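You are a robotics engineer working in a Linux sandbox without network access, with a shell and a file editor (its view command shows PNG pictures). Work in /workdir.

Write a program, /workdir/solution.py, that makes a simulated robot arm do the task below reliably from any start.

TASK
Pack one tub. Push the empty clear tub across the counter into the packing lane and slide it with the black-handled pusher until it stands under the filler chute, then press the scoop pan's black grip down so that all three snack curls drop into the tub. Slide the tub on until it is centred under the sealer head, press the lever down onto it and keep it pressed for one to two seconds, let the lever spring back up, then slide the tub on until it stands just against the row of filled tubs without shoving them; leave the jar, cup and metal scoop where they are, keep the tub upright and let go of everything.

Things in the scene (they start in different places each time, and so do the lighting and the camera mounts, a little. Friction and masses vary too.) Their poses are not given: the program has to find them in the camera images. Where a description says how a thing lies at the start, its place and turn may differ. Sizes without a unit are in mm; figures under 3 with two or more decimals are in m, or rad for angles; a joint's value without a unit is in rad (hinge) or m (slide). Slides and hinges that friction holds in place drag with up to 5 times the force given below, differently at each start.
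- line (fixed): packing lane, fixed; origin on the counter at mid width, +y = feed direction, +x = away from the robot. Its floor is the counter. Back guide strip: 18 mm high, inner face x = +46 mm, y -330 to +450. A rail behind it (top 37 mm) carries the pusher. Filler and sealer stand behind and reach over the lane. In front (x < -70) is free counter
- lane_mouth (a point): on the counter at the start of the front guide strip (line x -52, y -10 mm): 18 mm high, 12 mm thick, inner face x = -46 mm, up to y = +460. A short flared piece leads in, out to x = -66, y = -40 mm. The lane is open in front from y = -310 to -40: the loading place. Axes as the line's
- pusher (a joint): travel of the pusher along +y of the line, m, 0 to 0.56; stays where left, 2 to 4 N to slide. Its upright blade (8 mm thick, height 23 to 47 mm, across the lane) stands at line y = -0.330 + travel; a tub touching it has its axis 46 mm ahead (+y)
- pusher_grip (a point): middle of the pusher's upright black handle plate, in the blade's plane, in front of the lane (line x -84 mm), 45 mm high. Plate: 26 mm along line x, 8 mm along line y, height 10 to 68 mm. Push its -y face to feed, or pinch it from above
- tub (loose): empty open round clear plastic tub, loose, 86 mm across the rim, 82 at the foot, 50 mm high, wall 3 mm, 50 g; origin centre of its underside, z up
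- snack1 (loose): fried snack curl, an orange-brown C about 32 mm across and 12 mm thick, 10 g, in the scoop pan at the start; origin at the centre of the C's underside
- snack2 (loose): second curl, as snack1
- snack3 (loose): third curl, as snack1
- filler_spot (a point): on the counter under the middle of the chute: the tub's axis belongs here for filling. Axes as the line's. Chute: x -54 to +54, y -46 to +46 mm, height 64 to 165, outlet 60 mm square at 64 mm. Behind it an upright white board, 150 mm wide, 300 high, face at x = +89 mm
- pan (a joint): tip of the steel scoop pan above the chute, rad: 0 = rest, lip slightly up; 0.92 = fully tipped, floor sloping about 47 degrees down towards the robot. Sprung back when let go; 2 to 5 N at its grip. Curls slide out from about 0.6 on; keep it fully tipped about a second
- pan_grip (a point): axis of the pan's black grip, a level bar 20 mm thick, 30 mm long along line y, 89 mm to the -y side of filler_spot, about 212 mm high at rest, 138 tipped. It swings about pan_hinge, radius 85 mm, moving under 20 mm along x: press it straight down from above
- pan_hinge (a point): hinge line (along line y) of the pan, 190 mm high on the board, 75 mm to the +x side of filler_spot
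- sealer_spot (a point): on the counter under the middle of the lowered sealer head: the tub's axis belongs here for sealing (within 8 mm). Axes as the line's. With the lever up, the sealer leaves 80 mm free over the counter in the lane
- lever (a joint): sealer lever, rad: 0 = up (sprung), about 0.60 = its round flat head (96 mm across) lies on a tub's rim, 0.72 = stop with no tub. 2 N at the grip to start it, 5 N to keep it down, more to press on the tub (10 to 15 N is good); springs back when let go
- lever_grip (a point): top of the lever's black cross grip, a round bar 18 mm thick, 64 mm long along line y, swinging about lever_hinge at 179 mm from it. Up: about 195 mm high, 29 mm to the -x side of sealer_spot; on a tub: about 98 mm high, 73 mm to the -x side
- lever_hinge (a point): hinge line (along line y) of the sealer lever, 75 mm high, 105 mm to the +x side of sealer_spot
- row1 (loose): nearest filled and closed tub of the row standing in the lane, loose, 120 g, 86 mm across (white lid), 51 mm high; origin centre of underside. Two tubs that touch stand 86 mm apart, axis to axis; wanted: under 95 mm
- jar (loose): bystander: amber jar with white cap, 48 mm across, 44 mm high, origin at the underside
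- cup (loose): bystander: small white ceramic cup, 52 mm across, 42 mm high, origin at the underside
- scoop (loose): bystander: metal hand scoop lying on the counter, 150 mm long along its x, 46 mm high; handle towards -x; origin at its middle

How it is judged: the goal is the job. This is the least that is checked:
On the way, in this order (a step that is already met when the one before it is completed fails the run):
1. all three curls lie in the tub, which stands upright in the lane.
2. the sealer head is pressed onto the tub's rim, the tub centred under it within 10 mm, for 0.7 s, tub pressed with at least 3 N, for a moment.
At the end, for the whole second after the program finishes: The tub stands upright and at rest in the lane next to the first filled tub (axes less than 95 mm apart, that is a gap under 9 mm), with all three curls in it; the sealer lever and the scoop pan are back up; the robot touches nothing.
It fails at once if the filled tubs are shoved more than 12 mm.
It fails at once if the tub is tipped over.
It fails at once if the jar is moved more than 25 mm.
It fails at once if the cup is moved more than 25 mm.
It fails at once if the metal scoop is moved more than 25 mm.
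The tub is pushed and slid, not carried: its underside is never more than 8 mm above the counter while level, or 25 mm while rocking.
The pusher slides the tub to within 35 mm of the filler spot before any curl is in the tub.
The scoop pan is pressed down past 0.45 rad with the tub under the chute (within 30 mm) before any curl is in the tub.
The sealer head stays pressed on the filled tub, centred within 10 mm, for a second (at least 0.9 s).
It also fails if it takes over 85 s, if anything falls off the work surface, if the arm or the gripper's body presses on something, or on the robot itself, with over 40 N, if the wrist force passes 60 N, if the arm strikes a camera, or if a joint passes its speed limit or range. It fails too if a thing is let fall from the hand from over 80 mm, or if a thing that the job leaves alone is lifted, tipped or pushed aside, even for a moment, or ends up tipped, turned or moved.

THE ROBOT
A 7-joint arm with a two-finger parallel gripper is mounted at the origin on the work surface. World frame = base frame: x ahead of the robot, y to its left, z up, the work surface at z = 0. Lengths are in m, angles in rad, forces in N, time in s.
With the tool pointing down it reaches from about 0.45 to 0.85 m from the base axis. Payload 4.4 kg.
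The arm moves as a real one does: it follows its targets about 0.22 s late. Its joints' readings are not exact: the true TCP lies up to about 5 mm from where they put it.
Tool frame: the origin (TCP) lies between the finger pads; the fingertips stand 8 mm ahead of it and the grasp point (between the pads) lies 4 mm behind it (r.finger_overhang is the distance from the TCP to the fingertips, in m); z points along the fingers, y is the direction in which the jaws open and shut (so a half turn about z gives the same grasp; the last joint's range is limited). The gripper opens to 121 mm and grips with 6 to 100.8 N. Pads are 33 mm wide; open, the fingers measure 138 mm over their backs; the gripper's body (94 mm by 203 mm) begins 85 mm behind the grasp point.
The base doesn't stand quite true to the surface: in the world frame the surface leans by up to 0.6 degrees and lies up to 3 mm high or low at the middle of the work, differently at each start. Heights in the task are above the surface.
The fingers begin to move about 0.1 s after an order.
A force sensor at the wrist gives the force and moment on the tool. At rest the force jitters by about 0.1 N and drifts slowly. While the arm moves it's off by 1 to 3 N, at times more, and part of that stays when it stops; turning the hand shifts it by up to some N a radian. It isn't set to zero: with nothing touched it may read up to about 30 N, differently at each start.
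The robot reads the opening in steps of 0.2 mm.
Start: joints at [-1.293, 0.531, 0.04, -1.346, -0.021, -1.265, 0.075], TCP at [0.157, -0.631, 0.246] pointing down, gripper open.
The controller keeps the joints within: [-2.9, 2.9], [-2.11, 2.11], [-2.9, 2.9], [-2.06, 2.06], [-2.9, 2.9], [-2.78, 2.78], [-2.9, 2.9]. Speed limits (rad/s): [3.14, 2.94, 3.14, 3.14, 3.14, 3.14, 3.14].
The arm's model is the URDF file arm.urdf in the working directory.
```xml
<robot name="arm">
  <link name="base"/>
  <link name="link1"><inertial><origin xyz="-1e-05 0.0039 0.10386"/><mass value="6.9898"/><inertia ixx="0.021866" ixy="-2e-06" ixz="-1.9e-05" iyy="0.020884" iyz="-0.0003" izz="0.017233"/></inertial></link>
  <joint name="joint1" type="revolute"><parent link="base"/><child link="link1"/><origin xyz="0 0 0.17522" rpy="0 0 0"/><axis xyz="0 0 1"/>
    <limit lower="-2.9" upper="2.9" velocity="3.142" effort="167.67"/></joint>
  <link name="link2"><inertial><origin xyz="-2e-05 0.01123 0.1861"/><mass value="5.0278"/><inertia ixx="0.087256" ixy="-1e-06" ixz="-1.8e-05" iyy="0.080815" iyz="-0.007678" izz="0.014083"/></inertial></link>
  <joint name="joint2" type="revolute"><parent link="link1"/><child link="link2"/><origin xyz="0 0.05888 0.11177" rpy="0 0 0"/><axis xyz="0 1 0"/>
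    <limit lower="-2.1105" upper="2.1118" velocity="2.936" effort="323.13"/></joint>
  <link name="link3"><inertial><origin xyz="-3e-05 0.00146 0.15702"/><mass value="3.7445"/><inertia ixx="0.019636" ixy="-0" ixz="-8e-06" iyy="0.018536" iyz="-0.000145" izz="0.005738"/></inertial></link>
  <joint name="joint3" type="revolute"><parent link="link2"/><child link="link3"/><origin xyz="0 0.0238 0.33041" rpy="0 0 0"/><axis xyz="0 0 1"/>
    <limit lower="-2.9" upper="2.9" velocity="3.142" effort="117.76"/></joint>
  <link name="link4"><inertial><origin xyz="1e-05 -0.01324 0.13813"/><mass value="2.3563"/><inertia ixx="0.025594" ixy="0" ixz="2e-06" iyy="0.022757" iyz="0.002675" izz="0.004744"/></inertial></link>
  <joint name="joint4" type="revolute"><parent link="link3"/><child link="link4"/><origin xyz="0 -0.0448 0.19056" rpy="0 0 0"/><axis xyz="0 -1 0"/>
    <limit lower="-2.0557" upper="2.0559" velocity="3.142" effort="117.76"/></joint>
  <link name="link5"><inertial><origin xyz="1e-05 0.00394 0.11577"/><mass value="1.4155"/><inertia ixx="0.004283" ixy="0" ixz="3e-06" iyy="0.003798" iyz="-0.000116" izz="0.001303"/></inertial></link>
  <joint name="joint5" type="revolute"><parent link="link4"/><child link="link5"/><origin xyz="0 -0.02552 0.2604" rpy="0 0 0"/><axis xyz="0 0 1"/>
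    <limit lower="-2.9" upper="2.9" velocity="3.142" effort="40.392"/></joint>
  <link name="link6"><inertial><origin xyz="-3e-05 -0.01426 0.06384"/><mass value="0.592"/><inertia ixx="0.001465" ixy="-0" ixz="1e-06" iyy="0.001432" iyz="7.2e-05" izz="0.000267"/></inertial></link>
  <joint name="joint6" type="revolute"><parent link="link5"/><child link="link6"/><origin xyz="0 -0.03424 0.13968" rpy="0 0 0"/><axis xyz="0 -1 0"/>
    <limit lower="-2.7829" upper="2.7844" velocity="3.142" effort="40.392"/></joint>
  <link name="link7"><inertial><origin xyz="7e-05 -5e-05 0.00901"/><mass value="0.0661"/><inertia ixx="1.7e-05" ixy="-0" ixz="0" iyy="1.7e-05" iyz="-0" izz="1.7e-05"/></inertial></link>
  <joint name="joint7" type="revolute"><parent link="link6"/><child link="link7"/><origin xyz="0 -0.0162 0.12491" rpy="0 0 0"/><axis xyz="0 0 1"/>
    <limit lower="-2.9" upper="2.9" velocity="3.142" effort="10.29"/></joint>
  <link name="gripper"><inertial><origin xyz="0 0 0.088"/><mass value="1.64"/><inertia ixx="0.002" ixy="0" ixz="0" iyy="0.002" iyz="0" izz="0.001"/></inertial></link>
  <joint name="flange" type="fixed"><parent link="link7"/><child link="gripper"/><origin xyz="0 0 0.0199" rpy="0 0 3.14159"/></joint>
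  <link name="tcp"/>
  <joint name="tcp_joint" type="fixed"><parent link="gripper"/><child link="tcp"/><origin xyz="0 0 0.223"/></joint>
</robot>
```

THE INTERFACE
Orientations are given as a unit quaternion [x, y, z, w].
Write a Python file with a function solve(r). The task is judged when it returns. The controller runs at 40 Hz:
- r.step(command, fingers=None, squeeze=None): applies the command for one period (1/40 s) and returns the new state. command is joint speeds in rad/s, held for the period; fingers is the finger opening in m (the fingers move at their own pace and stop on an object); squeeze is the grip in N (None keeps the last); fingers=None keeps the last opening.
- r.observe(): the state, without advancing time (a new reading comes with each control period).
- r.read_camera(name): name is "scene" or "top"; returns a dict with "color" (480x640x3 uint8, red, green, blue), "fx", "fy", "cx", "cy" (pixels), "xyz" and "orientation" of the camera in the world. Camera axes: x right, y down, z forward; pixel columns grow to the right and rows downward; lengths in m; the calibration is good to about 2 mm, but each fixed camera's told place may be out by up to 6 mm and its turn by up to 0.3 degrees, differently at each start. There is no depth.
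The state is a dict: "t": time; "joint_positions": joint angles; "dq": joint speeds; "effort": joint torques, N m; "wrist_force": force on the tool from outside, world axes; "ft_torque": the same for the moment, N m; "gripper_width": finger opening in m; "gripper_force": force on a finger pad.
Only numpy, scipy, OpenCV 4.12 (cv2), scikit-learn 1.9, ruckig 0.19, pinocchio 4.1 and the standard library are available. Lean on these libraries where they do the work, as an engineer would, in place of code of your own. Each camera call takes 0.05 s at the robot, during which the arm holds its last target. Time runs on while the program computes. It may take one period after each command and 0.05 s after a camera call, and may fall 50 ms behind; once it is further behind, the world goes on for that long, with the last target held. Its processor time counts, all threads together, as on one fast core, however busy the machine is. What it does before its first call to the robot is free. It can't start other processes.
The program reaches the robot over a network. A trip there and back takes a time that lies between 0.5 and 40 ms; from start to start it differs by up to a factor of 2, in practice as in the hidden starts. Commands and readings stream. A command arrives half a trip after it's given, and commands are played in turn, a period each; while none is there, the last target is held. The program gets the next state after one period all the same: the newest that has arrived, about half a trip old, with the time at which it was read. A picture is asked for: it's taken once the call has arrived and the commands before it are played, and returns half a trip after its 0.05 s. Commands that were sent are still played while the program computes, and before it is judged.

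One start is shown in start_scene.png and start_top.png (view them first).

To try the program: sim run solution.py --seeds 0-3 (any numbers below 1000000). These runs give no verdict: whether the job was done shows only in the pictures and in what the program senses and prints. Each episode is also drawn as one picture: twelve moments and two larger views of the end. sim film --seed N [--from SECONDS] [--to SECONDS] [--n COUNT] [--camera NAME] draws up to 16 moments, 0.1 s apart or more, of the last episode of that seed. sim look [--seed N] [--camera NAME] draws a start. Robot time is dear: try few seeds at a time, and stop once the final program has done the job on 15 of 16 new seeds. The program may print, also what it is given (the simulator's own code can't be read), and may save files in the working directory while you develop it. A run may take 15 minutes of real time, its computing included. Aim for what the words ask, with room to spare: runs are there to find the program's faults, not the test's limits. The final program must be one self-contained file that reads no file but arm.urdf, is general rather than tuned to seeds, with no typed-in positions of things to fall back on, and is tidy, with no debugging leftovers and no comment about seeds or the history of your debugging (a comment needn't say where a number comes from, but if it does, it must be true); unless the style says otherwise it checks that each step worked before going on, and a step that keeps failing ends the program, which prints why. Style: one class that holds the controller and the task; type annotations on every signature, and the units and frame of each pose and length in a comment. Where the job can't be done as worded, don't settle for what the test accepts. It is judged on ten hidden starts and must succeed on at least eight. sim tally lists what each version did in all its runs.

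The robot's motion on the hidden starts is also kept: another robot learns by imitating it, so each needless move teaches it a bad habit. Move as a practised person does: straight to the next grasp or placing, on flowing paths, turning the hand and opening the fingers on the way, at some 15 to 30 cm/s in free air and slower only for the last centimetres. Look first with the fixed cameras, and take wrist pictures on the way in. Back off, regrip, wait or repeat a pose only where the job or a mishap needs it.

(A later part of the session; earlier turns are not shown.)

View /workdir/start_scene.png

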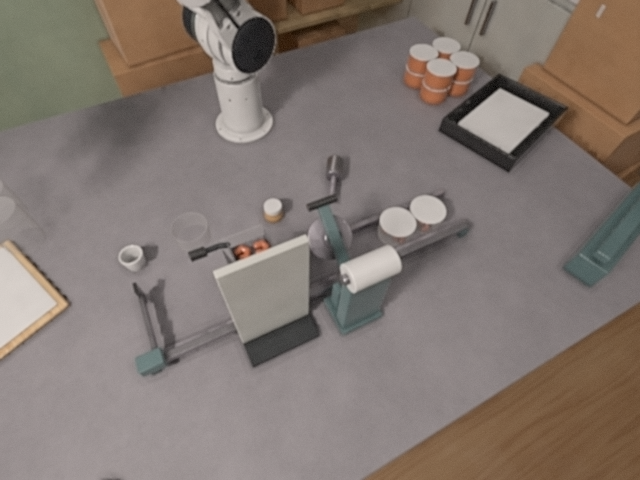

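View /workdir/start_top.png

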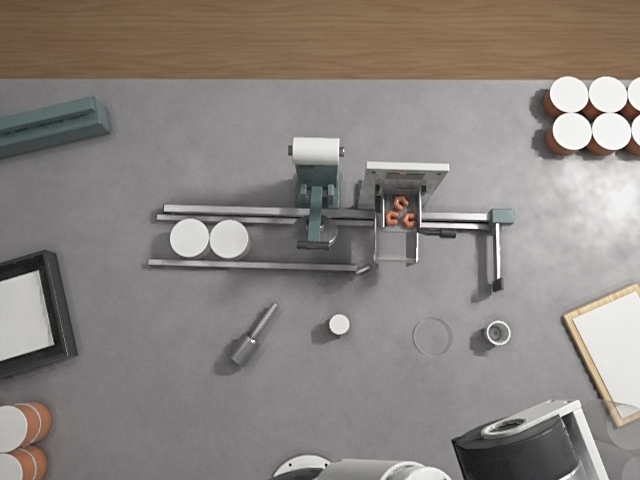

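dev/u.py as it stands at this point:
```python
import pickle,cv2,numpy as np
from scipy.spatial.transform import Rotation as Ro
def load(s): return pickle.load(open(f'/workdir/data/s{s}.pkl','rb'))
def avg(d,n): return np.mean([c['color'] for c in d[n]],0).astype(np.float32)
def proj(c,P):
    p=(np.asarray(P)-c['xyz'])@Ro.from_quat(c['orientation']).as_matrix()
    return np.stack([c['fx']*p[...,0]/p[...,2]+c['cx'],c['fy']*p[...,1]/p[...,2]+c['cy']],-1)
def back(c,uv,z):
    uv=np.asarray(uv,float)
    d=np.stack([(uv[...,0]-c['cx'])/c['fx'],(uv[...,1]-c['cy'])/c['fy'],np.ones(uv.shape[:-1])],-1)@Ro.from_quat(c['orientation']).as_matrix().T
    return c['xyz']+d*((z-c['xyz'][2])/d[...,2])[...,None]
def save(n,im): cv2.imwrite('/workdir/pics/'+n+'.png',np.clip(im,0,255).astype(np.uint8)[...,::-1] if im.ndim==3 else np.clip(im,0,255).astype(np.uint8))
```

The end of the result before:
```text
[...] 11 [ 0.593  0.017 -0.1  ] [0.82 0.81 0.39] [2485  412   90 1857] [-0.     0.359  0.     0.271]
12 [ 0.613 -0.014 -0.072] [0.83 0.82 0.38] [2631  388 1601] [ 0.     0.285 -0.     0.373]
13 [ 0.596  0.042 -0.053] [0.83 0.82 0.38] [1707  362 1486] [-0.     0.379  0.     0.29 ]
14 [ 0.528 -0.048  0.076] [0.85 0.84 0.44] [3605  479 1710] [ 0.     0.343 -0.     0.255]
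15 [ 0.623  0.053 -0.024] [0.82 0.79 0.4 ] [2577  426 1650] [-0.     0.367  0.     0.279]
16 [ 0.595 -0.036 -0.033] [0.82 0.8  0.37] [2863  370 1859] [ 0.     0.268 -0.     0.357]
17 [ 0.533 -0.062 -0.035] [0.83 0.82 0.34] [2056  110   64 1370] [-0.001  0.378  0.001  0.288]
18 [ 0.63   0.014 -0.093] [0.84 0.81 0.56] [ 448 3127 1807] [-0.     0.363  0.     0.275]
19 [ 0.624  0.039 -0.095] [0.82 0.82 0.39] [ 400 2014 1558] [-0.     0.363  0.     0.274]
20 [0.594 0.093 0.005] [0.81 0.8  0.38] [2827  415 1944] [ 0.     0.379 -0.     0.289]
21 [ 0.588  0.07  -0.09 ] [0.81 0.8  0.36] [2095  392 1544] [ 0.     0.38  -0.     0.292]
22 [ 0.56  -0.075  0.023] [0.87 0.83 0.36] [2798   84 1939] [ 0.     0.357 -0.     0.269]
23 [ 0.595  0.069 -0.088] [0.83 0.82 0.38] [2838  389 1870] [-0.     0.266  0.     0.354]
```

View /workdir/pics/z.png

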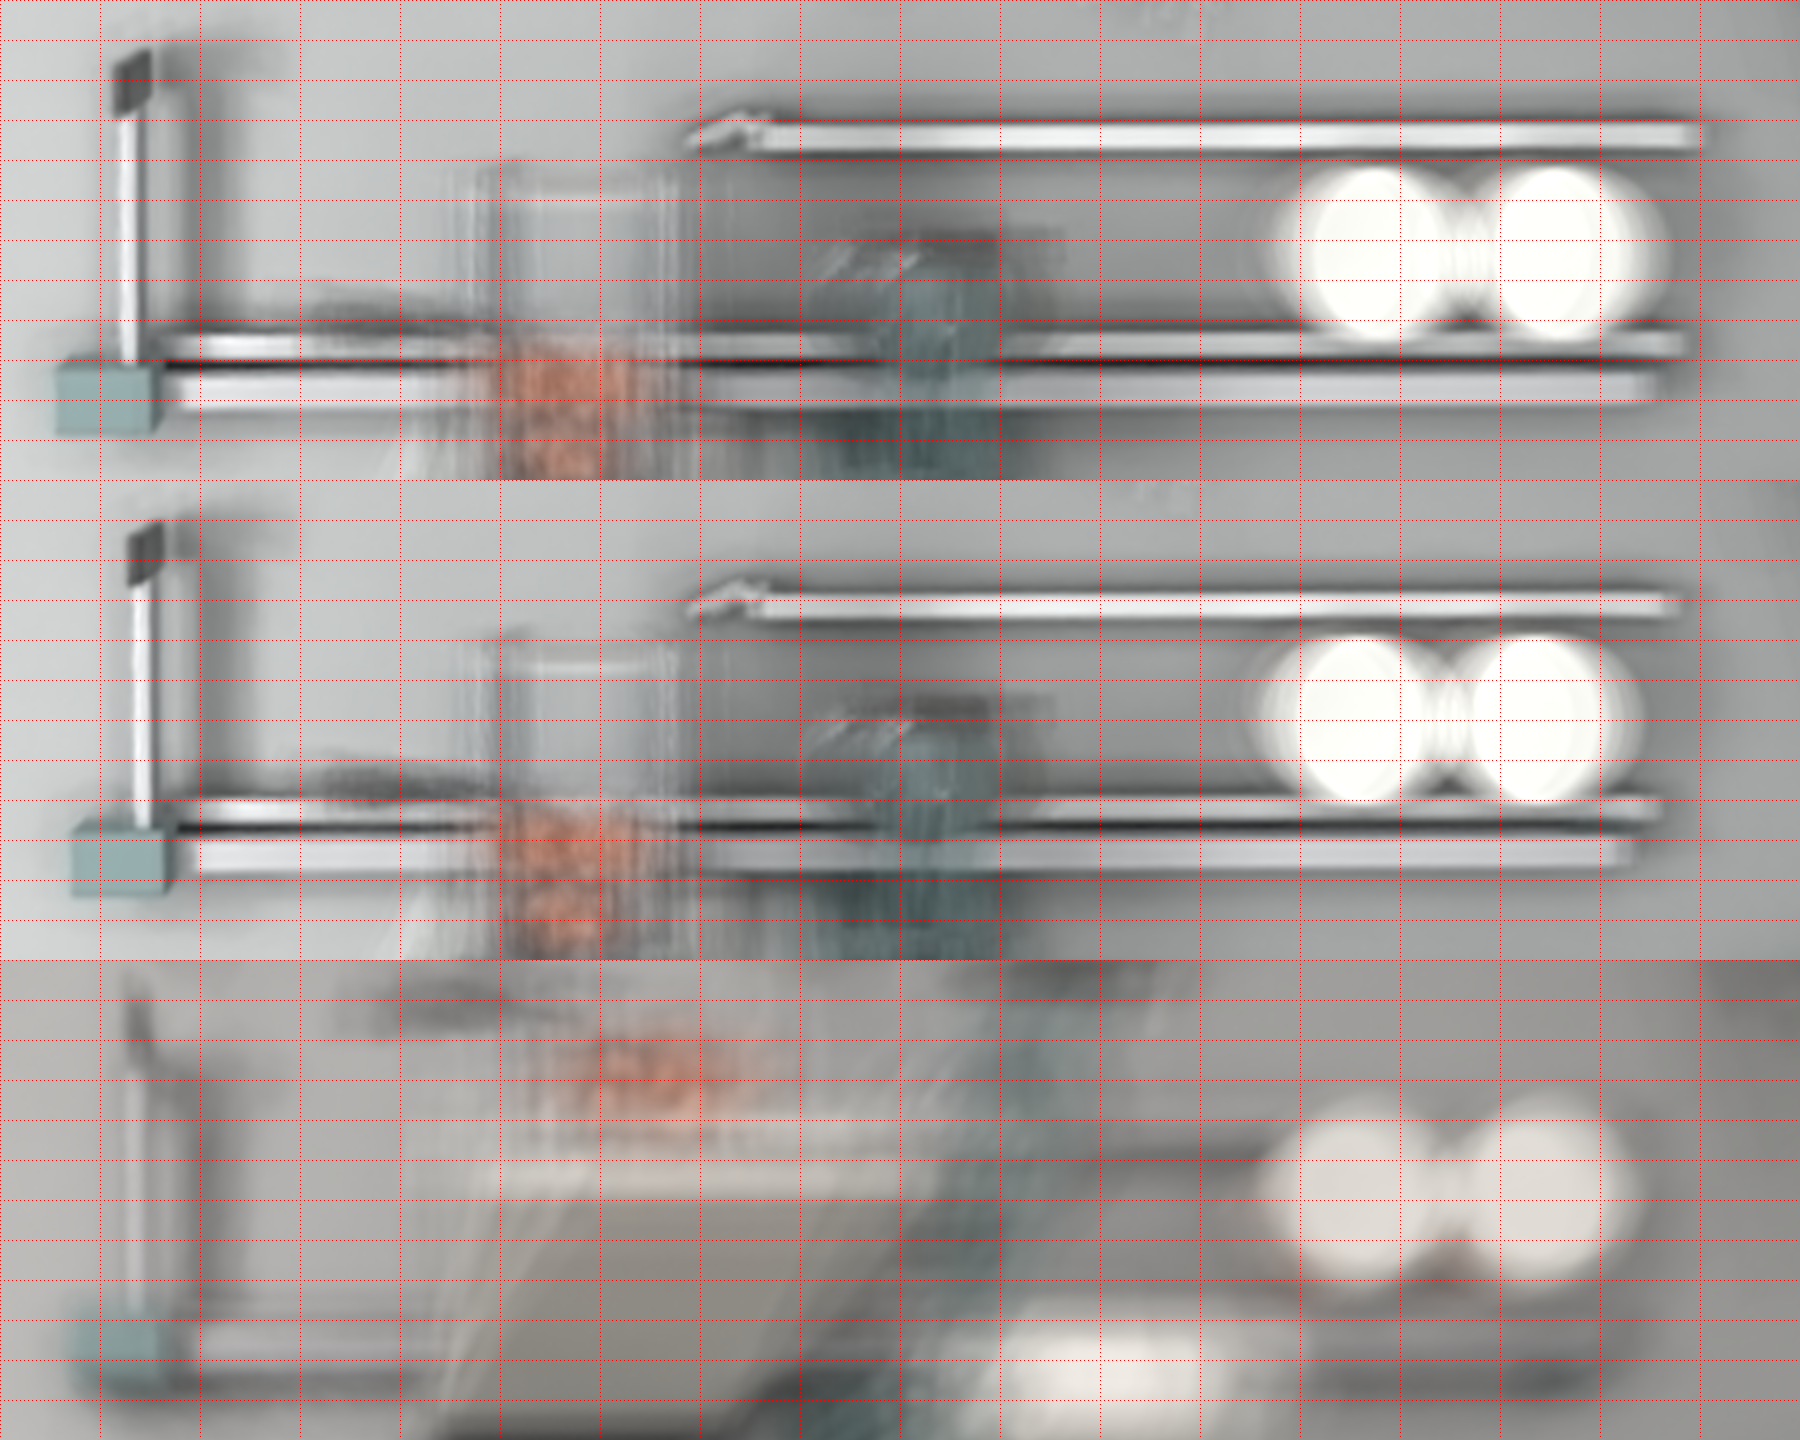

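```bash
cd /workdir/dev; cat > vis.py <<'E'
from __future__ import annotations

import itertools
from typing import Any, Callable, Sequence

import cv2
import numpy as np
import pinocchio as pin
from scipy.interpolate import CubicSpline
from scipy.ndimage import gaussian_filter1d, map_coordinates
from scipy.optimize import least_squares
from scipy.spatial.transform import Rotation

Array = np.ndarray
View = dict[str, Any]  # a picture with its pinhole model; "R" and "p" (m) place the camera in some frame

TUB_RADIUS, TUB_HEIGHT = 0.043, 0.050
CELL = 0.002  # m, cell of the plan views


def box(x: Sequence[float], y: Sequence[float], z: Sequence[float]) -> Array:
    """Corners of a box (or flat rectangle) with the given bounds, m."""
    return np.array(list(itertools.product(x, y, z)))


def circle(radius: float, count: int = 32) -> Array:
    """Plane points on a circle about the origin, m."""
    angle = np.linspace(0, 2 * np.pi, count, endpoint=False)
    return radius * np.c_[np.cos(angle), np.sin(angle)]


def disc(radius: float, z: float) -> Array:
    """Edge of a level disc about the z axis at height z, m."""
    return np.array([(u, v, z) for u, v in circle(radius)])


def bar(x: float, y: Sequence[float], z: float, radius: float) -> Array:
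    """End circles of a round bar lying along y with its axis through (x, z), m."""
    return np.array([(x + u, end, z + v) for end in y for u, v in circle(radius, 16)])


# Convex shapes whose outlines the cameras see: (part that carries it, corner points in m with the
# lane's axes and the part's origin, picture channel, +1 if brighter than its surroundings or -1).
OUTLINES = [
    ("lane", box((-0.058, -0.046), (-0.010, 0.460), (0.018,)), "grey", 1),      # front strip
    ("lane", box((0.046, 0.058), (-0.330, 0.450), (0.018,)), "grey", 1),        # back strip
    ("pusher", box((-0.097, -0.071), (-0.004, 0.004), (0.010, 0.068)), "grey", -1),  # handle
    ("pusher", box((0.056, 0.088), (-0.035, 0.013), (0.030, 0.058)), "teal", 1),  # carriage
    ("filler", box((0.089, 0.103), (-0.075, 0.075), (0.300,)), "grey", 1),      # top of the board
    ("filler", bar(-0.007, (-0.104, -0.074), 0.212, 0.010), "grey", -1),        # pan grip
    ("sealer", bar(-0.034, (-0.032, 0.032), 0.187, 0.009), "grey", -1),         # lever grip
    ("sealer", bar(0.150, (-0.045, 0.045), 0.225, 0.027), "grey", 1),           # film roll
    ("row1", disc(TUB_RADIUS, 0.051), "grey", 1),                               # lids
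    ("row2", disc(TUB_RADIUS, 0.051), "grey", 1),
]


def make_view(shots: list[dict[str, Any]]) -> View:
    """Average shots of one camera into grey and teal-versus-orange channels; posed in the world."""
    shot = shots[0]
    red, green, blue = cv2.split(sum(s["color"].astype(np.float32) for s in shots) / len(shots))
    total = red + green + blue
    teal = 600 * (green + blue - 2 * red) / (total + 30)
    return {"grey": total / 3, "teal": teal - np.median(teal[::8, ::8]),
            "f": np.array([shot["fx"], shot["fy"]]), "c": np.array([shot["cx"], shot["cy"]]),
            "R": Rotation.from_quat(shot["orientation"]).as_matrix(), "p": np.array(shot["xyz"])}


def frame(pose: Array) -> pin.SE3:
    """Transform for a position (m) followed by a rotation vector (rad)."""
    return pin.SE3(pin.exp3(pose[3:]), pose[:3])


def reposed(view: View, lane: pin.SE3, error: Array) -> View:
    """A world-posed view posed in the lane frame, with its mount corrected by error (m, rad; world)."""
    return {**view, "R": lane.rotation.T @ pin.exp3(error[3:]) @ view["R"],
            "p": lane.actInv(view["p"] + error[:3])}


def project(view: View, points: Array) -> Array:
    """Pixels (column, row) of points given in m in the view's frame."""
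    local = (points - view["p"]) @ view["R"]
    return view["f"] * local[..., :2] / local[..., 2:] + view["c"]


def sample(image: Array, pixels: Array) -> Array:
    """Values of the image at fractional pixels (column, row)."""
    return map_coordinates(image, [pixels[..., 1], pixels[..., 0]], order=1, mode="nearest")


def plan_grid(x: Sequence[float], y: Sequence[float], z: float) -> Array:
    """Level grid of points between the given bounds at height z, m."""
    gx, gy = np.meshgrid(np.arange(*x, CELL), np.arange(*y, CELL), indexing="ij")
    return np.dstack([gx, gy, np.full_like(gx, z)])


def plan_view(view: View, channel: str, grid: Array) -> Array:
    """The picture redrawn on a grid of points (m, the view's frame)."""
    return cv2.remap(view[channel], project(view, grid).astype(np.float32), None, cv2.INTER_CUBIC,
                     borderMode=cv2.BORDER_REPLICATE)


def peaks(score: Array, grid: Array, count: int, apart: float) -> list[tuple[Array, float]]:
    """The best grid points (x, y in m) with their scores, at least `apart` m from each other."""
    found = []
    for _ in range(count):
        cell = np.unravel_index(score.argmax(), score.shape)
        found.append((grid[cell][:2], float(score[cell])))
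        score = np.where(np.linalg.norm(grid - grid[cell], axis=-1) < apart, -np.inf, score)
    return found


def ring_kernel(radius: float) -> tuple[Array, Array, Array]:
    """Weights of a thin ring of that radius (m) on the plan grid, and its outward normal."""
    half = int(radius / CELL) + 4
    i, j = np.mgrid[-half:half + 1, -half:half + 1].astype(np.float32)
    distance = np.hypot(i, j) + 1e-6
    weight = np.exp(-0.5 * ((distance - radius / CELL) / 0.7) ** 2)
    return weight / weight.sum(), i / distance, j / distance


def bright_disc_score(plan: Array, radius: float) -> Array:
    """Share of a circle of that radius (m) about each cell along which the plan darkens outward."""
    gi, gj = np.gradient(cv2.GaussianBlur(plan, (0, 0), 0.8))
    size = np.hypot(gi, gj) + 4
    weight, ni, nj = ring_kernel(radius)
    return -cv2.filter2D(gi / size, -1, weight * ni) - cv2.filter2D(gj / size, -1, weight * nj)


def outline(view: View, corners: Array) -> tuple[Array, Array]:
    """Points (m, the view's frame) along a convex shape's outline, and outward pixel normals."""
    pixels = project(view, corners)
    hull = cv2.convexHull(pixels.astype(np.float32), returnPoints=False).ravel()
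    hull = np.r_[hull, hull[0]]
    sides = np.diff(pixels[hull], axis=0)
    length = np.linalg.norm(sides, axis=1)
    arc = np.r_[0, np.cumsum(length)]
    at = np.arange(0.5, arc[-1], 1.5)
    side = np.searchsorted(arc, at) - 1
    points = np.column_stack([np.interp(at, arc, axis) for axis in corners[hull].T])
    return points, sides[side, ::-1] * (1, -1) / length[side, None]


def contrast(image: Array, pixels: Array, normals: Array) -> Array:
    """How much brighter the image is just inside than just outside each outline pixel."""
    return sample(image, pixels - 0.75 * normals) - sample(image, pixels + 0.75 * normals)


def best_shift(view: View, places: dict[str, Array], shifts: Array) -> Array:
    """The one of the shifts that best lays the placed parts over the picture (all m, lane frame)."""
    score = np.zeros(len(shifts))
    for part, corners, channel, sign in OUTLINES:
        if part in places:
            points, normals = outline(view, corners + places[part])
            step = sign * contrast(view[channel], project(view, points + shifts[:, None]), normals)
            score += np.tanh(step / 25).sum(axis=1)
    return shifts[score.argmax()]


def match_edges(view: View, places: dict[str, Array], reach: float) -> list[tuple]:
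    """Pair outline points (m, part frames) with the strongest edge within `reach` pixels of each."""
    offsets = np.arange(-reach, reach + 0.01, 0.25)
    matches = []
    for part, corners, channel, sign in OUTLINES:
        if part in places:
            points, normals = outline(view, corners + places[part])
            pixels = project(view, points)
            step = sign * contrast(view[channel], pixels + offsets[:, None, None] * normals, normals)
            top = step.max(axis=0)
            crest = np.maximum(step - 0.6 * top, 1e-9)
            edges = pixels + (offsets @ crest / crest.sum(axis=0))[:, None] * normals
            clear = (top > 8) & (np.maximum(step[0], step[-1]) < 0.9 * top)
            matches.append((part, points[clear] - places[part], edges[clear], normals[clear]))
    return matches


def rough_lane(top: View) -> tuple[Array, dict[str, Array]]:
    """First guess at the lane's pose (m, rad; world) and its parts' origins (m, lane frame)."""
    grid = plan_grid((0.35, 0.85), (-0.55, 0.60), TUB_HEIGHT)  # the counter within reach, world
    lids = peaks(bright_disc_score(plan_view(top, "grey", grid), TUB_RADIUS), grid, 2, 0.06)
    row = np.mean([place for place, _ in lids], axis=0)
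    teal = plan_view(top, "teal", grid)
    patch = cv2.blur(teal, (23, 17)) - cv2.blur(teal, (35, 29))
    (carriage, strength), = peaks(patch * (grid[..., 1] < row[1] - 0.55), grid, 1, 0.0)
    if lids[1][1] < 0.55 or strength < 5:
        raise RuntimeError("the row of tubs or the pusher is not in sight")
    along = row - carriage
    yaw = np.arctan2(-along[0], along[1]) - np.arcsin(0.070 / np.linalg.norm(along))
    pose = np.r_[carriage, 0, 0, 0, yaw]
    pose[:3] = frame(pose).act(np.array([-0.070, 0.330, 0]))
    view = reposed(top, frame(pose), np.zeros(6))

    places = {"lane": np.zeros(3), "pusher": np.array([0, -0.320, 0])}
    for part, x, z, sign in (("filler", (0.0, 0.07), 0.205, -1), ("sealer", (0.0, 0.06), 0.14, 1)):
        strip = plan_grid(x, (-0.25, 0.25), z)  # passes over the orange curls and the teal lever
        colour = gaussian_filter1d(sign * plan_view(view, "teal", strip).mean(axis=0), 10)
        places[part] = strip[0, colour.argmax()] * (0, 1, 0)
    slides = np.arange(-0.03, 0.03, 0.001)[:, None] * (0, 1, 0)
    places = {part: at + best_shift(view, {part: at}, slides) for part, at in places.items()}
    places["row1"], places["row2"] = sorted((frame(pose).actInv(np.r_[place, 0]) for place, _ in lids),
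                                            key=lambda place: place[1])
    pose[:3] = frame(pose).act(places["lane"])
    return pose, {part: at - places["lane"] for part, at in places.items()}


def fit_lane(views: dict[str, View]) -> tuple[pin.SE3, dict[str, Array], dict[str, View]]:
    """Fit the lane's pose (world), its parts' origins (m, lane frame) and both camera mounts at once.

    Takes world-posed views and returns them posed in the lane frame.
    """
    pose, guess = rough_lane(views["top"])
    free = [("pusher", 1), ("filler", 1), ("sealer", 1), ("row1", 0), ("row1", 1), ("row2", 0), ("row2", 1)]
    mount = [0.003] * 3 + [0.0025] * 3
    spread = np.array([1, 1, 0.002, 0.005, 0.005, 1] + mount + mount + [1] * len(free))  # m, rad

    def unpack(change: Array) -> tuple[pin.SE3, dict[str, Array], dict[str, View]]:
        lane = frame(pose + change[:6])
        places = {part: at.copy() for part, at in guess.items()}
        for (part, axis), shift in zip(free, change[18:]):
            places[part][axis] += shift
        return lane, places, {"top": reposed(views["top"], lane, change[6:12]),
                              "scene": reposed(views["scene"], lane, change[12:18])}

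    def seen_by(name: str, places: dict[str, Array]) -> dict[str, Array]:
        # The strips have too little contrast from behind.
        return {part: at for part, at in places.items() if name == "top" or part != "lane"}

    def misfit(change: Array, matches: dict[str, list[tuple]]) -> Array:
        _, places, posed = unpack(change)
        gaps = [((project(posed[name], points + places[part]) - edges) * normals).sum(axis=1)
                for name in matches for part, points, edges, normals in matches[name]]
        gaps = np.concatenate(gaps)
        return np.r_[gaps / np.sqrt(np.hypot(gaps, 0.3)), change / spread]

    change = np.zeros(len(spread))
    lane, places, posed = unpack(change)
    shifts = plan_grid((-0.024, 0.025), (-0.024, 0.025), 0.0).reshape(-1, 3)
    change[12:15] = -lane.rotation @ best_shift(posed["scene"], seen_by("scene", places), shifts)
    for reach in (3.5, 2.0, 1.5):
        _, places, posed = unpack(change)
        matches = {name: match_edges(view, seen_by(name, places), reach) for name, view in posed.items()}
        change = least_squares(misfit, change, args=(matches,), x_scale=0.003, max_nfev=6).x
    fit_lane.dbg=(change,misfit(change,matches))
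    return unpack(change)
E
cat > t1.py <<'E'
from u import *
import vis,time
from vis import *
R=[];o=[]
for s in range(24):
    d=load(s);t=time.process_time();V={n:make_view(d[n]) for n in ('top','scene')}
    lane,pl,P=fit_lane(V);t=time.process_time()-t;ch,res=fit_lane.dbg
    print(s,'%.2f'%t,(lane.translation*1e3).round(),np.degrees(pin.log3(lane.rotation)).round(1),{k:round(v[1]*1e3,1).item() for k,v in pl.items() if k!='lane'},round(pl['row1'][0]*1e3,1),(ch[6:18]*1e3).round(),len(res),np.median(abs(res)).round(2))
    R.append((lane.homogeneous,pl,P))
    if s in(1,17):
      row=[]
      for n,(a,b) in (('top',(100,100)),('scene',(130,160))):
        im=cv2.resize(avg(d,n)[b:b+260,a:a+420],None,fx=3,fy=3,interpolation=cv2.INTER_CUBIC)
        for part,c,_,_ in OUTLINES:
            for p in project(P[n],outline(P[n],c+pl[part])[0]): cv2.circle(im,tuple(((p-(a,b))*3+1).round().astype(int).tolist()),0,(255,0,0))
        row.append(im)
      o.append(np.vstack(row))
pickle.dump(R,open('../data/fits.pkl','wb'));save('z',np.hstack(o))
E
export OMP_NUM_THREADS=1 OPENBLAS_NUM_THREADS=1; python3 t1.py
```

View /workdir/pics/z.png

```text
0 0.36 [532. -57.   3.] [ 0.7  0.2 -6.1] {'pusher': -312.1, 'filler': -83.6, 'sealer': 59.9, 'row1': 287.2, 'row2': 374.8} -0.1 [-1. -1.  0. -2.  1. -2.  1.  1. -6. -2. -3.  2.] 1552 0.22
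1 0.30 [614.  38.  -1.] [0.3 0.6 5.3] {'pusher': -312.1, 'filler': -99.2, 'sealer': 66.3, 'row1': 297.9, 'row2': 385.7} -0.3 [ 3. -2.  2. -4. -2. -2. -3.  2.  1.  2. -2.  1.] 1466 0.3
2 0.31 [626. -12.  -2.] [ 0.9  0.1 -5.1] {'pusher': -315.8, 'filler': -91.2, 'sealer': 71.0, 'row1': 303.3, 'row2': 391.3} -0.0 [-2.  1. -1.  1.  5. -3.  2. -1.  6. -3. -3.  3.] 1539 0.32
3 0.30 [590.   3.  -2.] [ 0.4 -0.3  0.9] {'pusher': -320.1, 'filler': -99.2, 'sealer': 85.0, 'row1': 293.6, 'row2': 381.3} 0.2 [ 1.  1.  1.  1.  4. -3. -1. -1.  5. -2. -2.  3.] 1455 0.32
4 0.43 [586. -33.  -1.] [ 0.4  0.5 -5.3] {'pusher': -322.1, 'filler': -100.2, 'sealer': 84.6, 'row1': 290.7, 'row2': 378.3} 0.1 [-1. -0.  5. -2.  1. -2.  1.  0. -2. -1. -5.  2.] 1483 0.3
5 0.39 [616.  20.  -3.] [ 0.9  0.1 -2.8] {'pusher': -311.2, 'filler': -101.3, 'sealer': 64.1, 'row1': 301.5, 'row2': 389.3} -0.1 [-0. -1.  4. -1.  1. -1.  0.  1.  2. -2. -1.  1.] 1476 0.28
6 0.38 [583. -24.   2.] [ 0.3  0.4 -1.4] {'pusher': -319.0, 'filler': -92.8, 'sealer': 60.0, 'row1': 292.1, 'row2': 379.6} 0.1 [ 2. -0. -0. -0. -2. -0. -2.  0. -4. -2. -1.  1.] 1466 0.28
7 0.42 [620. -50.   0.] [ 0.7 -0.3 -3.3] {'pusher': -310.8, 'filler': -85.4, 'sealer': 60.8, 'row1': 290.7, 'row2': 378.6} -0.2 [-0.  1.  2. -1.  3. -4.  0. -1. -2. -2. -3.  4.] 1538 0.25
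8 0.41 [535.  40.   1.] [0.1 0.1 3.5] {'pusher': -316.6, 'filler': -100.6, 'sealer': 60.9, 'row1': 281.2, 'row2': 368.9} -0.1 [ 2.  1. -2. -1. -3.  1. -2. -1.  0.  2.  2. -0.] 1516 0.26
9 0.37 [576.  44.  -1.] [0.1 0.4 3.2] {'pusher': -317.3, 'filler': -86.1, 'sealer': 79.3, 'row1': 302.4, 'row2': 390.3} -0.0 [-4.  1.  3.  0.  2. -2.  3. -1.  1. -0. -3.  1.] 1443 0.25
10 0.40 [609. -10.   1.] [ 0.5  0.3 -4.4] {'pusher': -325.7, 'filler': -108.4, 'sealer': 80.3, 'row1': 285.3, 'row2': 373.1} -0.0 [ 0.  2.  2. -1. -2. -2. -0. -2. -3. -1. -0.  2.] 1501 0.29
11 0.37 [593.  -8.  -2.] [ 0.2 -0.1 -5.6] {'pusher': -308.2, 'filler': -83.2, 'sealer': 62.9, 'row1': 293.7, 'row2': 381.3} -0.2 [ 1. -1.  3. -2. -0. -2. -1.  1.  1.  1.  0.  2.] 1442 0.34
12 0.42 [612. -36.  -3.] [ 0.4 -0.5 -4.1] {'pusher': -313.1, 'filler': -105.5, 'sealer': 85.2, 'row1': 303.5, 'row2': 391.2} -0.3 [-1. -0.  3. -2.  1. -4.  1.  0.  3.  1.  2.  4.] 1449 0.26
13 0.38 [589.  22.  -0.] [ 0.4  0.1 -2.9] {'pusher': -311.1, 'filler': -86.1, 'sealer': 78.4, 'row1': 305.3, 'row2': 393.3} -0.1 [-4. -0. -0. -2.  1. -2.  4.  0.  2.  1.  0.  1.] 1466 0.32
14 0.38 [529. -71.  -1.] [ 0.2 -0.2  4.4] {'pusher': -310.2, 'filler': -96.8, 'sealer': 83.4, 'row1': 276.5, 'row2': 364.3} -0.0 [-1. -2.  1.  0.  0. -3.  1.  2.  1. -2.  1.  2.] 1501 0.27
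15 0.36 [624.  44.  -1.] [ 0.5  0.  -1.2] {'pusher': -324.5, 'filler': -88.2, 'sealer': 67.2, 'row1': 283.9, 'row2': 372.2} 0.0 [-0. -2.  1. -1.  0. -3.  0.  2.  1. -1. -0.  2.] 1458 0.28
16 0.37 [598. -51.  -1.] [ 0.3  0.  -1.9] {'pusher': -309.6, 'filler': -110.3, 'sealer': 66.3, 'row1': 287.5, 'row2': 375.0} 0.0 [ 2.  2. -1.  2. -1. -1. -2. -2.  2. -2.  1.  2.] 1449 0.25
17 0.33 [ 680. -234.    1.] [ 0.6  0.4 14.5] {'pusher': -306.7, 'filler': -265.4, 'sealer': 221.3, 'row1': 472.4, 'row2': 556.6} -10.9 [ 4. -2.  0. -3. -4.  1. -4.  2. -2. -0.  1. -1.] 443 0.29
18 0.38 [631.   8.  -2.] [ 0.5 -0.4 -5.3] {'pusher': -327.3, 'filler': -97.1, 'sealer': 73.0, 'row1': 278.8, 'row2': 366.8} 0.2 [ 1. -1.  4. -0.  2. -6. -1.  1.  1. -2. -1.  5.] 1483 0.28
19 0.36 [616.  18.  -1.] [ 0.5 -0.2 -5.2] {'pusher': -310.8, 'filler': -91.4, 'sealer': 57.0, 'row1': 291.4, 'row2': 379.4} 0.0 [-3. -2.  3. -1.  4. -2.  3.  2. -1. -2. -3.  1.] 1480 0.28
20 0.36 [593.  89.  -0.] [-0.1 -0.1  0.1] {'pusher': -324.0, 'filler': -110.2, 'sealer': 75.0, 'row1': 294.4, 'row2': 382.2} 0.0 [-1.  1.  0.  0. -0. -4.  1. -1.  1.  1.  1.  5.] 1447 0.3
21 0.35 [583.  65.   0.] [ 0.3  0.5 -5.2] {'pusher': -329.2, 'filler': -83.3, 'sealer': 75.2, 'row1': 290.5, 'row2': 378.5} 0.0 [-3. -2. -1. -1.  2. -4.  3.  2. -0. -1. -3.  3.] 1494 0.34
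22 0.32 [ 645. -192.    2.] [ 0.3  0.3 12.2] {'pusher': -332.7, 'filler': 7.3, 'sealer': 143.6, 'row1': 395.5, 'row2': 480.8} -8.2 [ 1.  1. -4. -0. -0. -0. -1. -1. -1.  0. -1.  1.] 505 0.3
23 0.36 [592.  60.   1.] [ 0.2 -0.1 -4.9] {'pusher': -318.7, 'filler': -86.2, 'sealer': 75.0, 'row1': 275.9, 'row2': 363.6} -0.1 [-1.  2. -1. -0.  2. -1.  1. -2. -1. -0. -1.  2.] 1495 0.26
```

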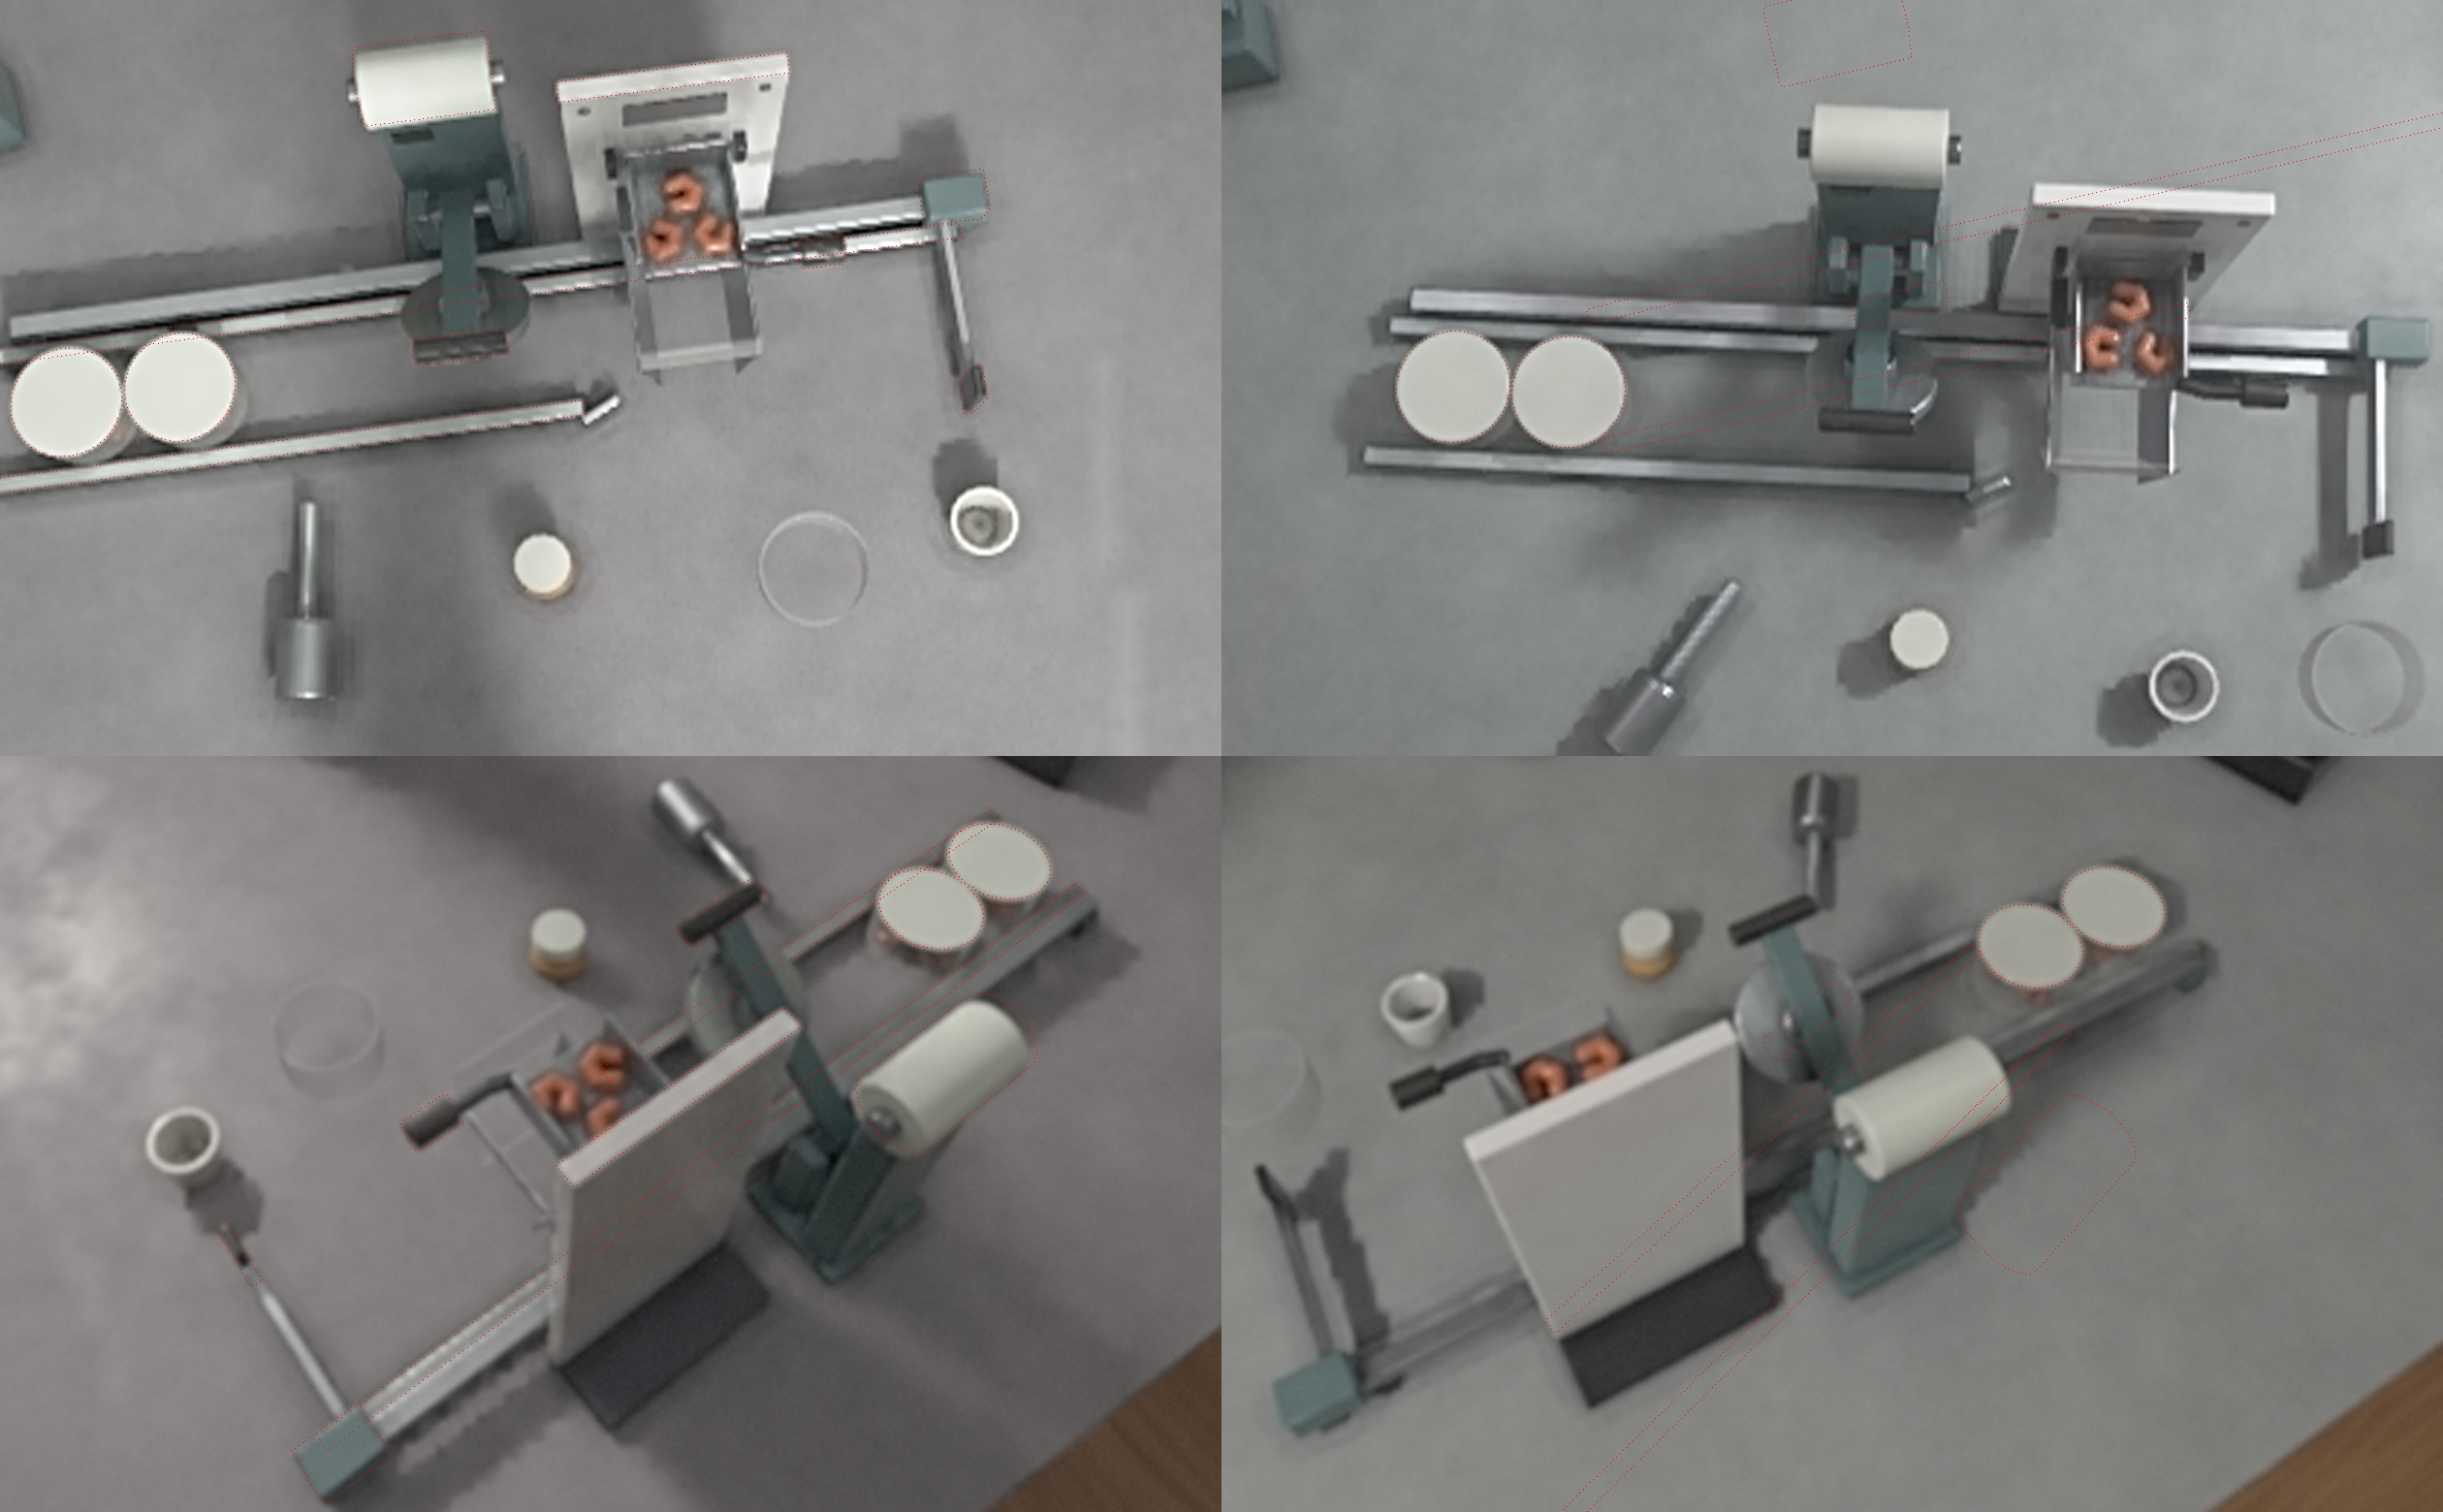

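```bash
cd /workdir/dev; sed -i 's/    teal = plan_view(top, "teal", grid)/    teal = np.maximum(plan_view(top, "teal", grid), 0)/' vis.py
cat > t2.py <<'E'
from u import *
import vis
from vis import *
from scipy.optimize import minimize
ALL=list(OUTLINES);VV=[{n:make_view(load(s)[n]) for n in ('top','scene')} for s in range(24)]
vis.OUTLINES[:]=[o for i,o in enumerate(ALL) if i not in(3,7)]
R=[];C=[]
for V in VV: R.append(fit_lane(V));C.append(fit_lane.dbg[0])
print((np.mean(C,0)*1e3).round(1)[2:18],(np.std(C,0)*1e3).round(1)[2:18],sep='\n')
def tune(name,part,f,x0,ch,sg,cams=('top','scene')):
    def cost(x):
        c=f(x/1e3);t=0
        for lane,pl,P in R:
            for n in cams:
                p,nn=outline(P[n],c+pl[part]);t+=np.tanh(sg*contrast(P[n][ch],project(P[n],p),nn)/80).mean()
        return -t
    x0=np.array(x0,float);s=minimize(cost,x0,method='Nelder-Mead',options=dict(initial_simplex=np.vstack([x0,x0+3*np.eye(len(x0))]),xatol=.1,fatol=.002));print(name,s.x.round(1),cost(x0),s.fun)
tune('roll','sealer',lambda x:bar(x[0],x[1:3],x[3],x[4]),[150,-45,45,220,27],'grey',1)
tune('car','pusher',lambda x:box(x[0:2],x[2:4],x[4:6]),[56,88,-35,13,35,56],'teal',1)
tune('board','filler',lambda x:box(x[0:2],x[2:4],x[4:5]),[89,103,-75,75,300],'grey',1)
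tune('handle','pusher',lambda x:box(x[0:2],x[2:4],(.01,.068)),[-97,-71,-4,4],'grey',-1)
tune('blade','pusher',lambda x:box((-.07,.055),x[0:2],(.047,)),[-4,4],'grey',1)
tune('lever','sealer',lambda x:bar(x[0],x[1:3],x[3],x[4]),[-34,-32,32,187,9],'grey',-1)
tune('pan','filler',lambda x:bar(x[0],x[1:3],x[3],x[4]),[-7,-104,-74,212,10],'grey',-1)
tune('lid','row1',lambda x:disc(*x),[43,51],'grey',1)
tune('front','lane',lambda x:box(x[0:2],x[2:4],(.018,)),[-58,-46,-10,460],'grey',1,['top'])
tune('back','lane',lambda x:box(x[0:2],(-.33,x[2]),(.018,)),[46,58,450],'grey',1,['top'])
E
export OMP_NUM_THREADS=1 OPENBLAS_NUM_THREADS=1; python3 t2.py
```

```text
[-0.1  6.   0.4  4.2 -0.4  0.3  1.2 -1.6  0.1 -0.8  0.4 -0.3 -0.9  0.1
 -0.5  0.9]
[1.2 3.8 5.3 2.4 1.8 1.3 1.9 1.3 1.5 1.1 1.8 1.3 2.4 1.2 1.5 1. ]
roll [149.4 -45.8  43.7 216.3  26. ] -14.077853 -21.296728134155273
car [ 54.9  85.7 -35.2  11.2  32.9  53.7] -7.3434553 -8.343635559082031
board [ 88.9 102.8 -75.   74.3 300.1] -26.552109 -26.663875579833984
handle [-96.  -72.5  -2.9   3. ] -14.928377 -17.762218475341797
blade [-5.   2.5] -13.39723 -16.362674713134766
lever [-33.9 -30.8  30.7 187.5   8.1] -16.756243 -18.910659790039062
pan [  -7.2 -103.1  -74.9  213.4    9. ] -18.138462 -21.053485870361328
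lid [43.2 50.5] -27.19401 -27.34656524658203
front [-57.9 -46.2  -9.2 459.4] -15.871182 -15.936957359313965
back [ 46.2  58.  449.2] -8.993854 -9.008065223693848
```

```bash
cd /workdir/dev; python3 - <<'E'
s=open('vis.py').read()
s=s.replace("box((0.056, 0.088), (-0.035, 0.013), (0.030, 0.058))","box((0.055, 0.086), (-0.035, 0.012), (0.033, 0.054))").replace("bar(0.150, (-0.045, 0.045), 0.225, 0.027)","bar(0.150, (-0.045, 0.045), 0.216, 0.026)")
open('vis.py','w').write(s)
E
cat > t3.py <<'E'
from u import *
import vis
from vis import *
VV=[{n:make_view(load(s)[n]) for n in ('top','scene')} for s in range(0,24)]
def pj(view,points):
    l=(points-view['p'])@view['R'];u=l[...,:2]/l[...,2:]
    return view['f']*u*(1+view['s']+view['k']*(u*u).sum(-1,keepdims=True))+view['c']
vis.project=pj
def run(a):
    kt,ks,st,ss=a;C=[];c=0
    for V in VV:
        V['top'].update(k=kt,s=st);V['scene'].update(k=ks,s=ss)
        _,pl,_=fit_lane(V);ch,r=fit_lane.dbg;C.append(np.r_[ch[2:5],pl['sealer'][1]-pl['pusher'][1],pl['row1'][1]-pl['pusher'][1],pl['row2'][1]-pl['row1'][1],pl['pusher'][1]]);c+=np.mean(r**2)
    return a,round(c,3),(np.mean(C,0)*1e3).round(1),(np.std(C,0)*1e3).round(1)[:3]
from multiprocessing import Pool
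for r in Pool(4).map(run,[(0,0,0,0),(.02,0,0,0),(-.02,0,0,0),(-.04,0,0,0),(0,.02,0,0),(0,-.02,0,0),(0,-.04,0,0),(-.02,-.02,0,0),(0,0,.005,0),(0,0,-.005,0),(0,0,0,.005),(0,0,0,-.005)]): print(*r)
E
export OMP_NUM_THREADS=1 OPENBLAS_NUM_THREADS=1; python3 -c "
import numpy as np;np.set_printoptions(suppress=True,linewidth=200);exec(open('t3.py').read())"
```

```text
(0, 0, 0, 0) 4.05 [  -0.7    5.8    0.2  388.9  608.9   88.  -317.6] [1.  4.  5.1]
(0.02, 0, 0, 0) 4.073 [  -1.     5.     0.3  388.6  608.8   87.7 -317. ] [1.  4.  5.1]
(-0.02, 0, 0, 0) 4.049 [  -0.4    6.5    0.2  389.2  609.    88.3 -318.1] [1.  4.1 5.1]
(-0.04, 0, 0, 0) 4.138 [  -0.1    7.1    0.1  389.4  609.2   88.5 -318.6] [0.9 4.3 5.1]
(0, 0.02, 0, 0) 4.04 [  -1.1    4.8    0.8  388.5  608.6   88.  -317.4] [1.1 4.1 5.1]
(0, -0.02, 0, 0) 4.039 [  -0.3    6.6   -0.4  389.3  609.2   88.  -317.9] [1.  4.  5.2]
(0, -0.04, 0, 0) 4.103 [   0.1    7.1   -1.   389.6  609.4   88.  -318. ] [0.9 3.8 5.3]
(-0.02, -0.02, 0, 0) 4.07 [  -0.     7.5   -0.4  389.6  609.3   88.4 -318.4] [0.9 4.  5.2]
(0, 0, 0.005, 0) 4.024 [  -1.9    5.3   -0.1  388.5  608.6   87.9 -317.3] [1.  4.2 5.1]
(0, 0, -0.005, 0) 4.095 [   0.5    6.3    0.4  389.3  609.3   88.1 -318. ] [1.  4.1 5.2]
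(0, 0, 0, 0.005) 3.963 [  -1.3    5.2    0.6  388.6  608.7   87.9 -317.5] [1.  4.3 5.2]
(0, 0, 0, -0.005) 3.989 [  -0.1    6.3   -0.3  389.1  609.1   87.9 -317.8] [1.  4.2 5.2]
```

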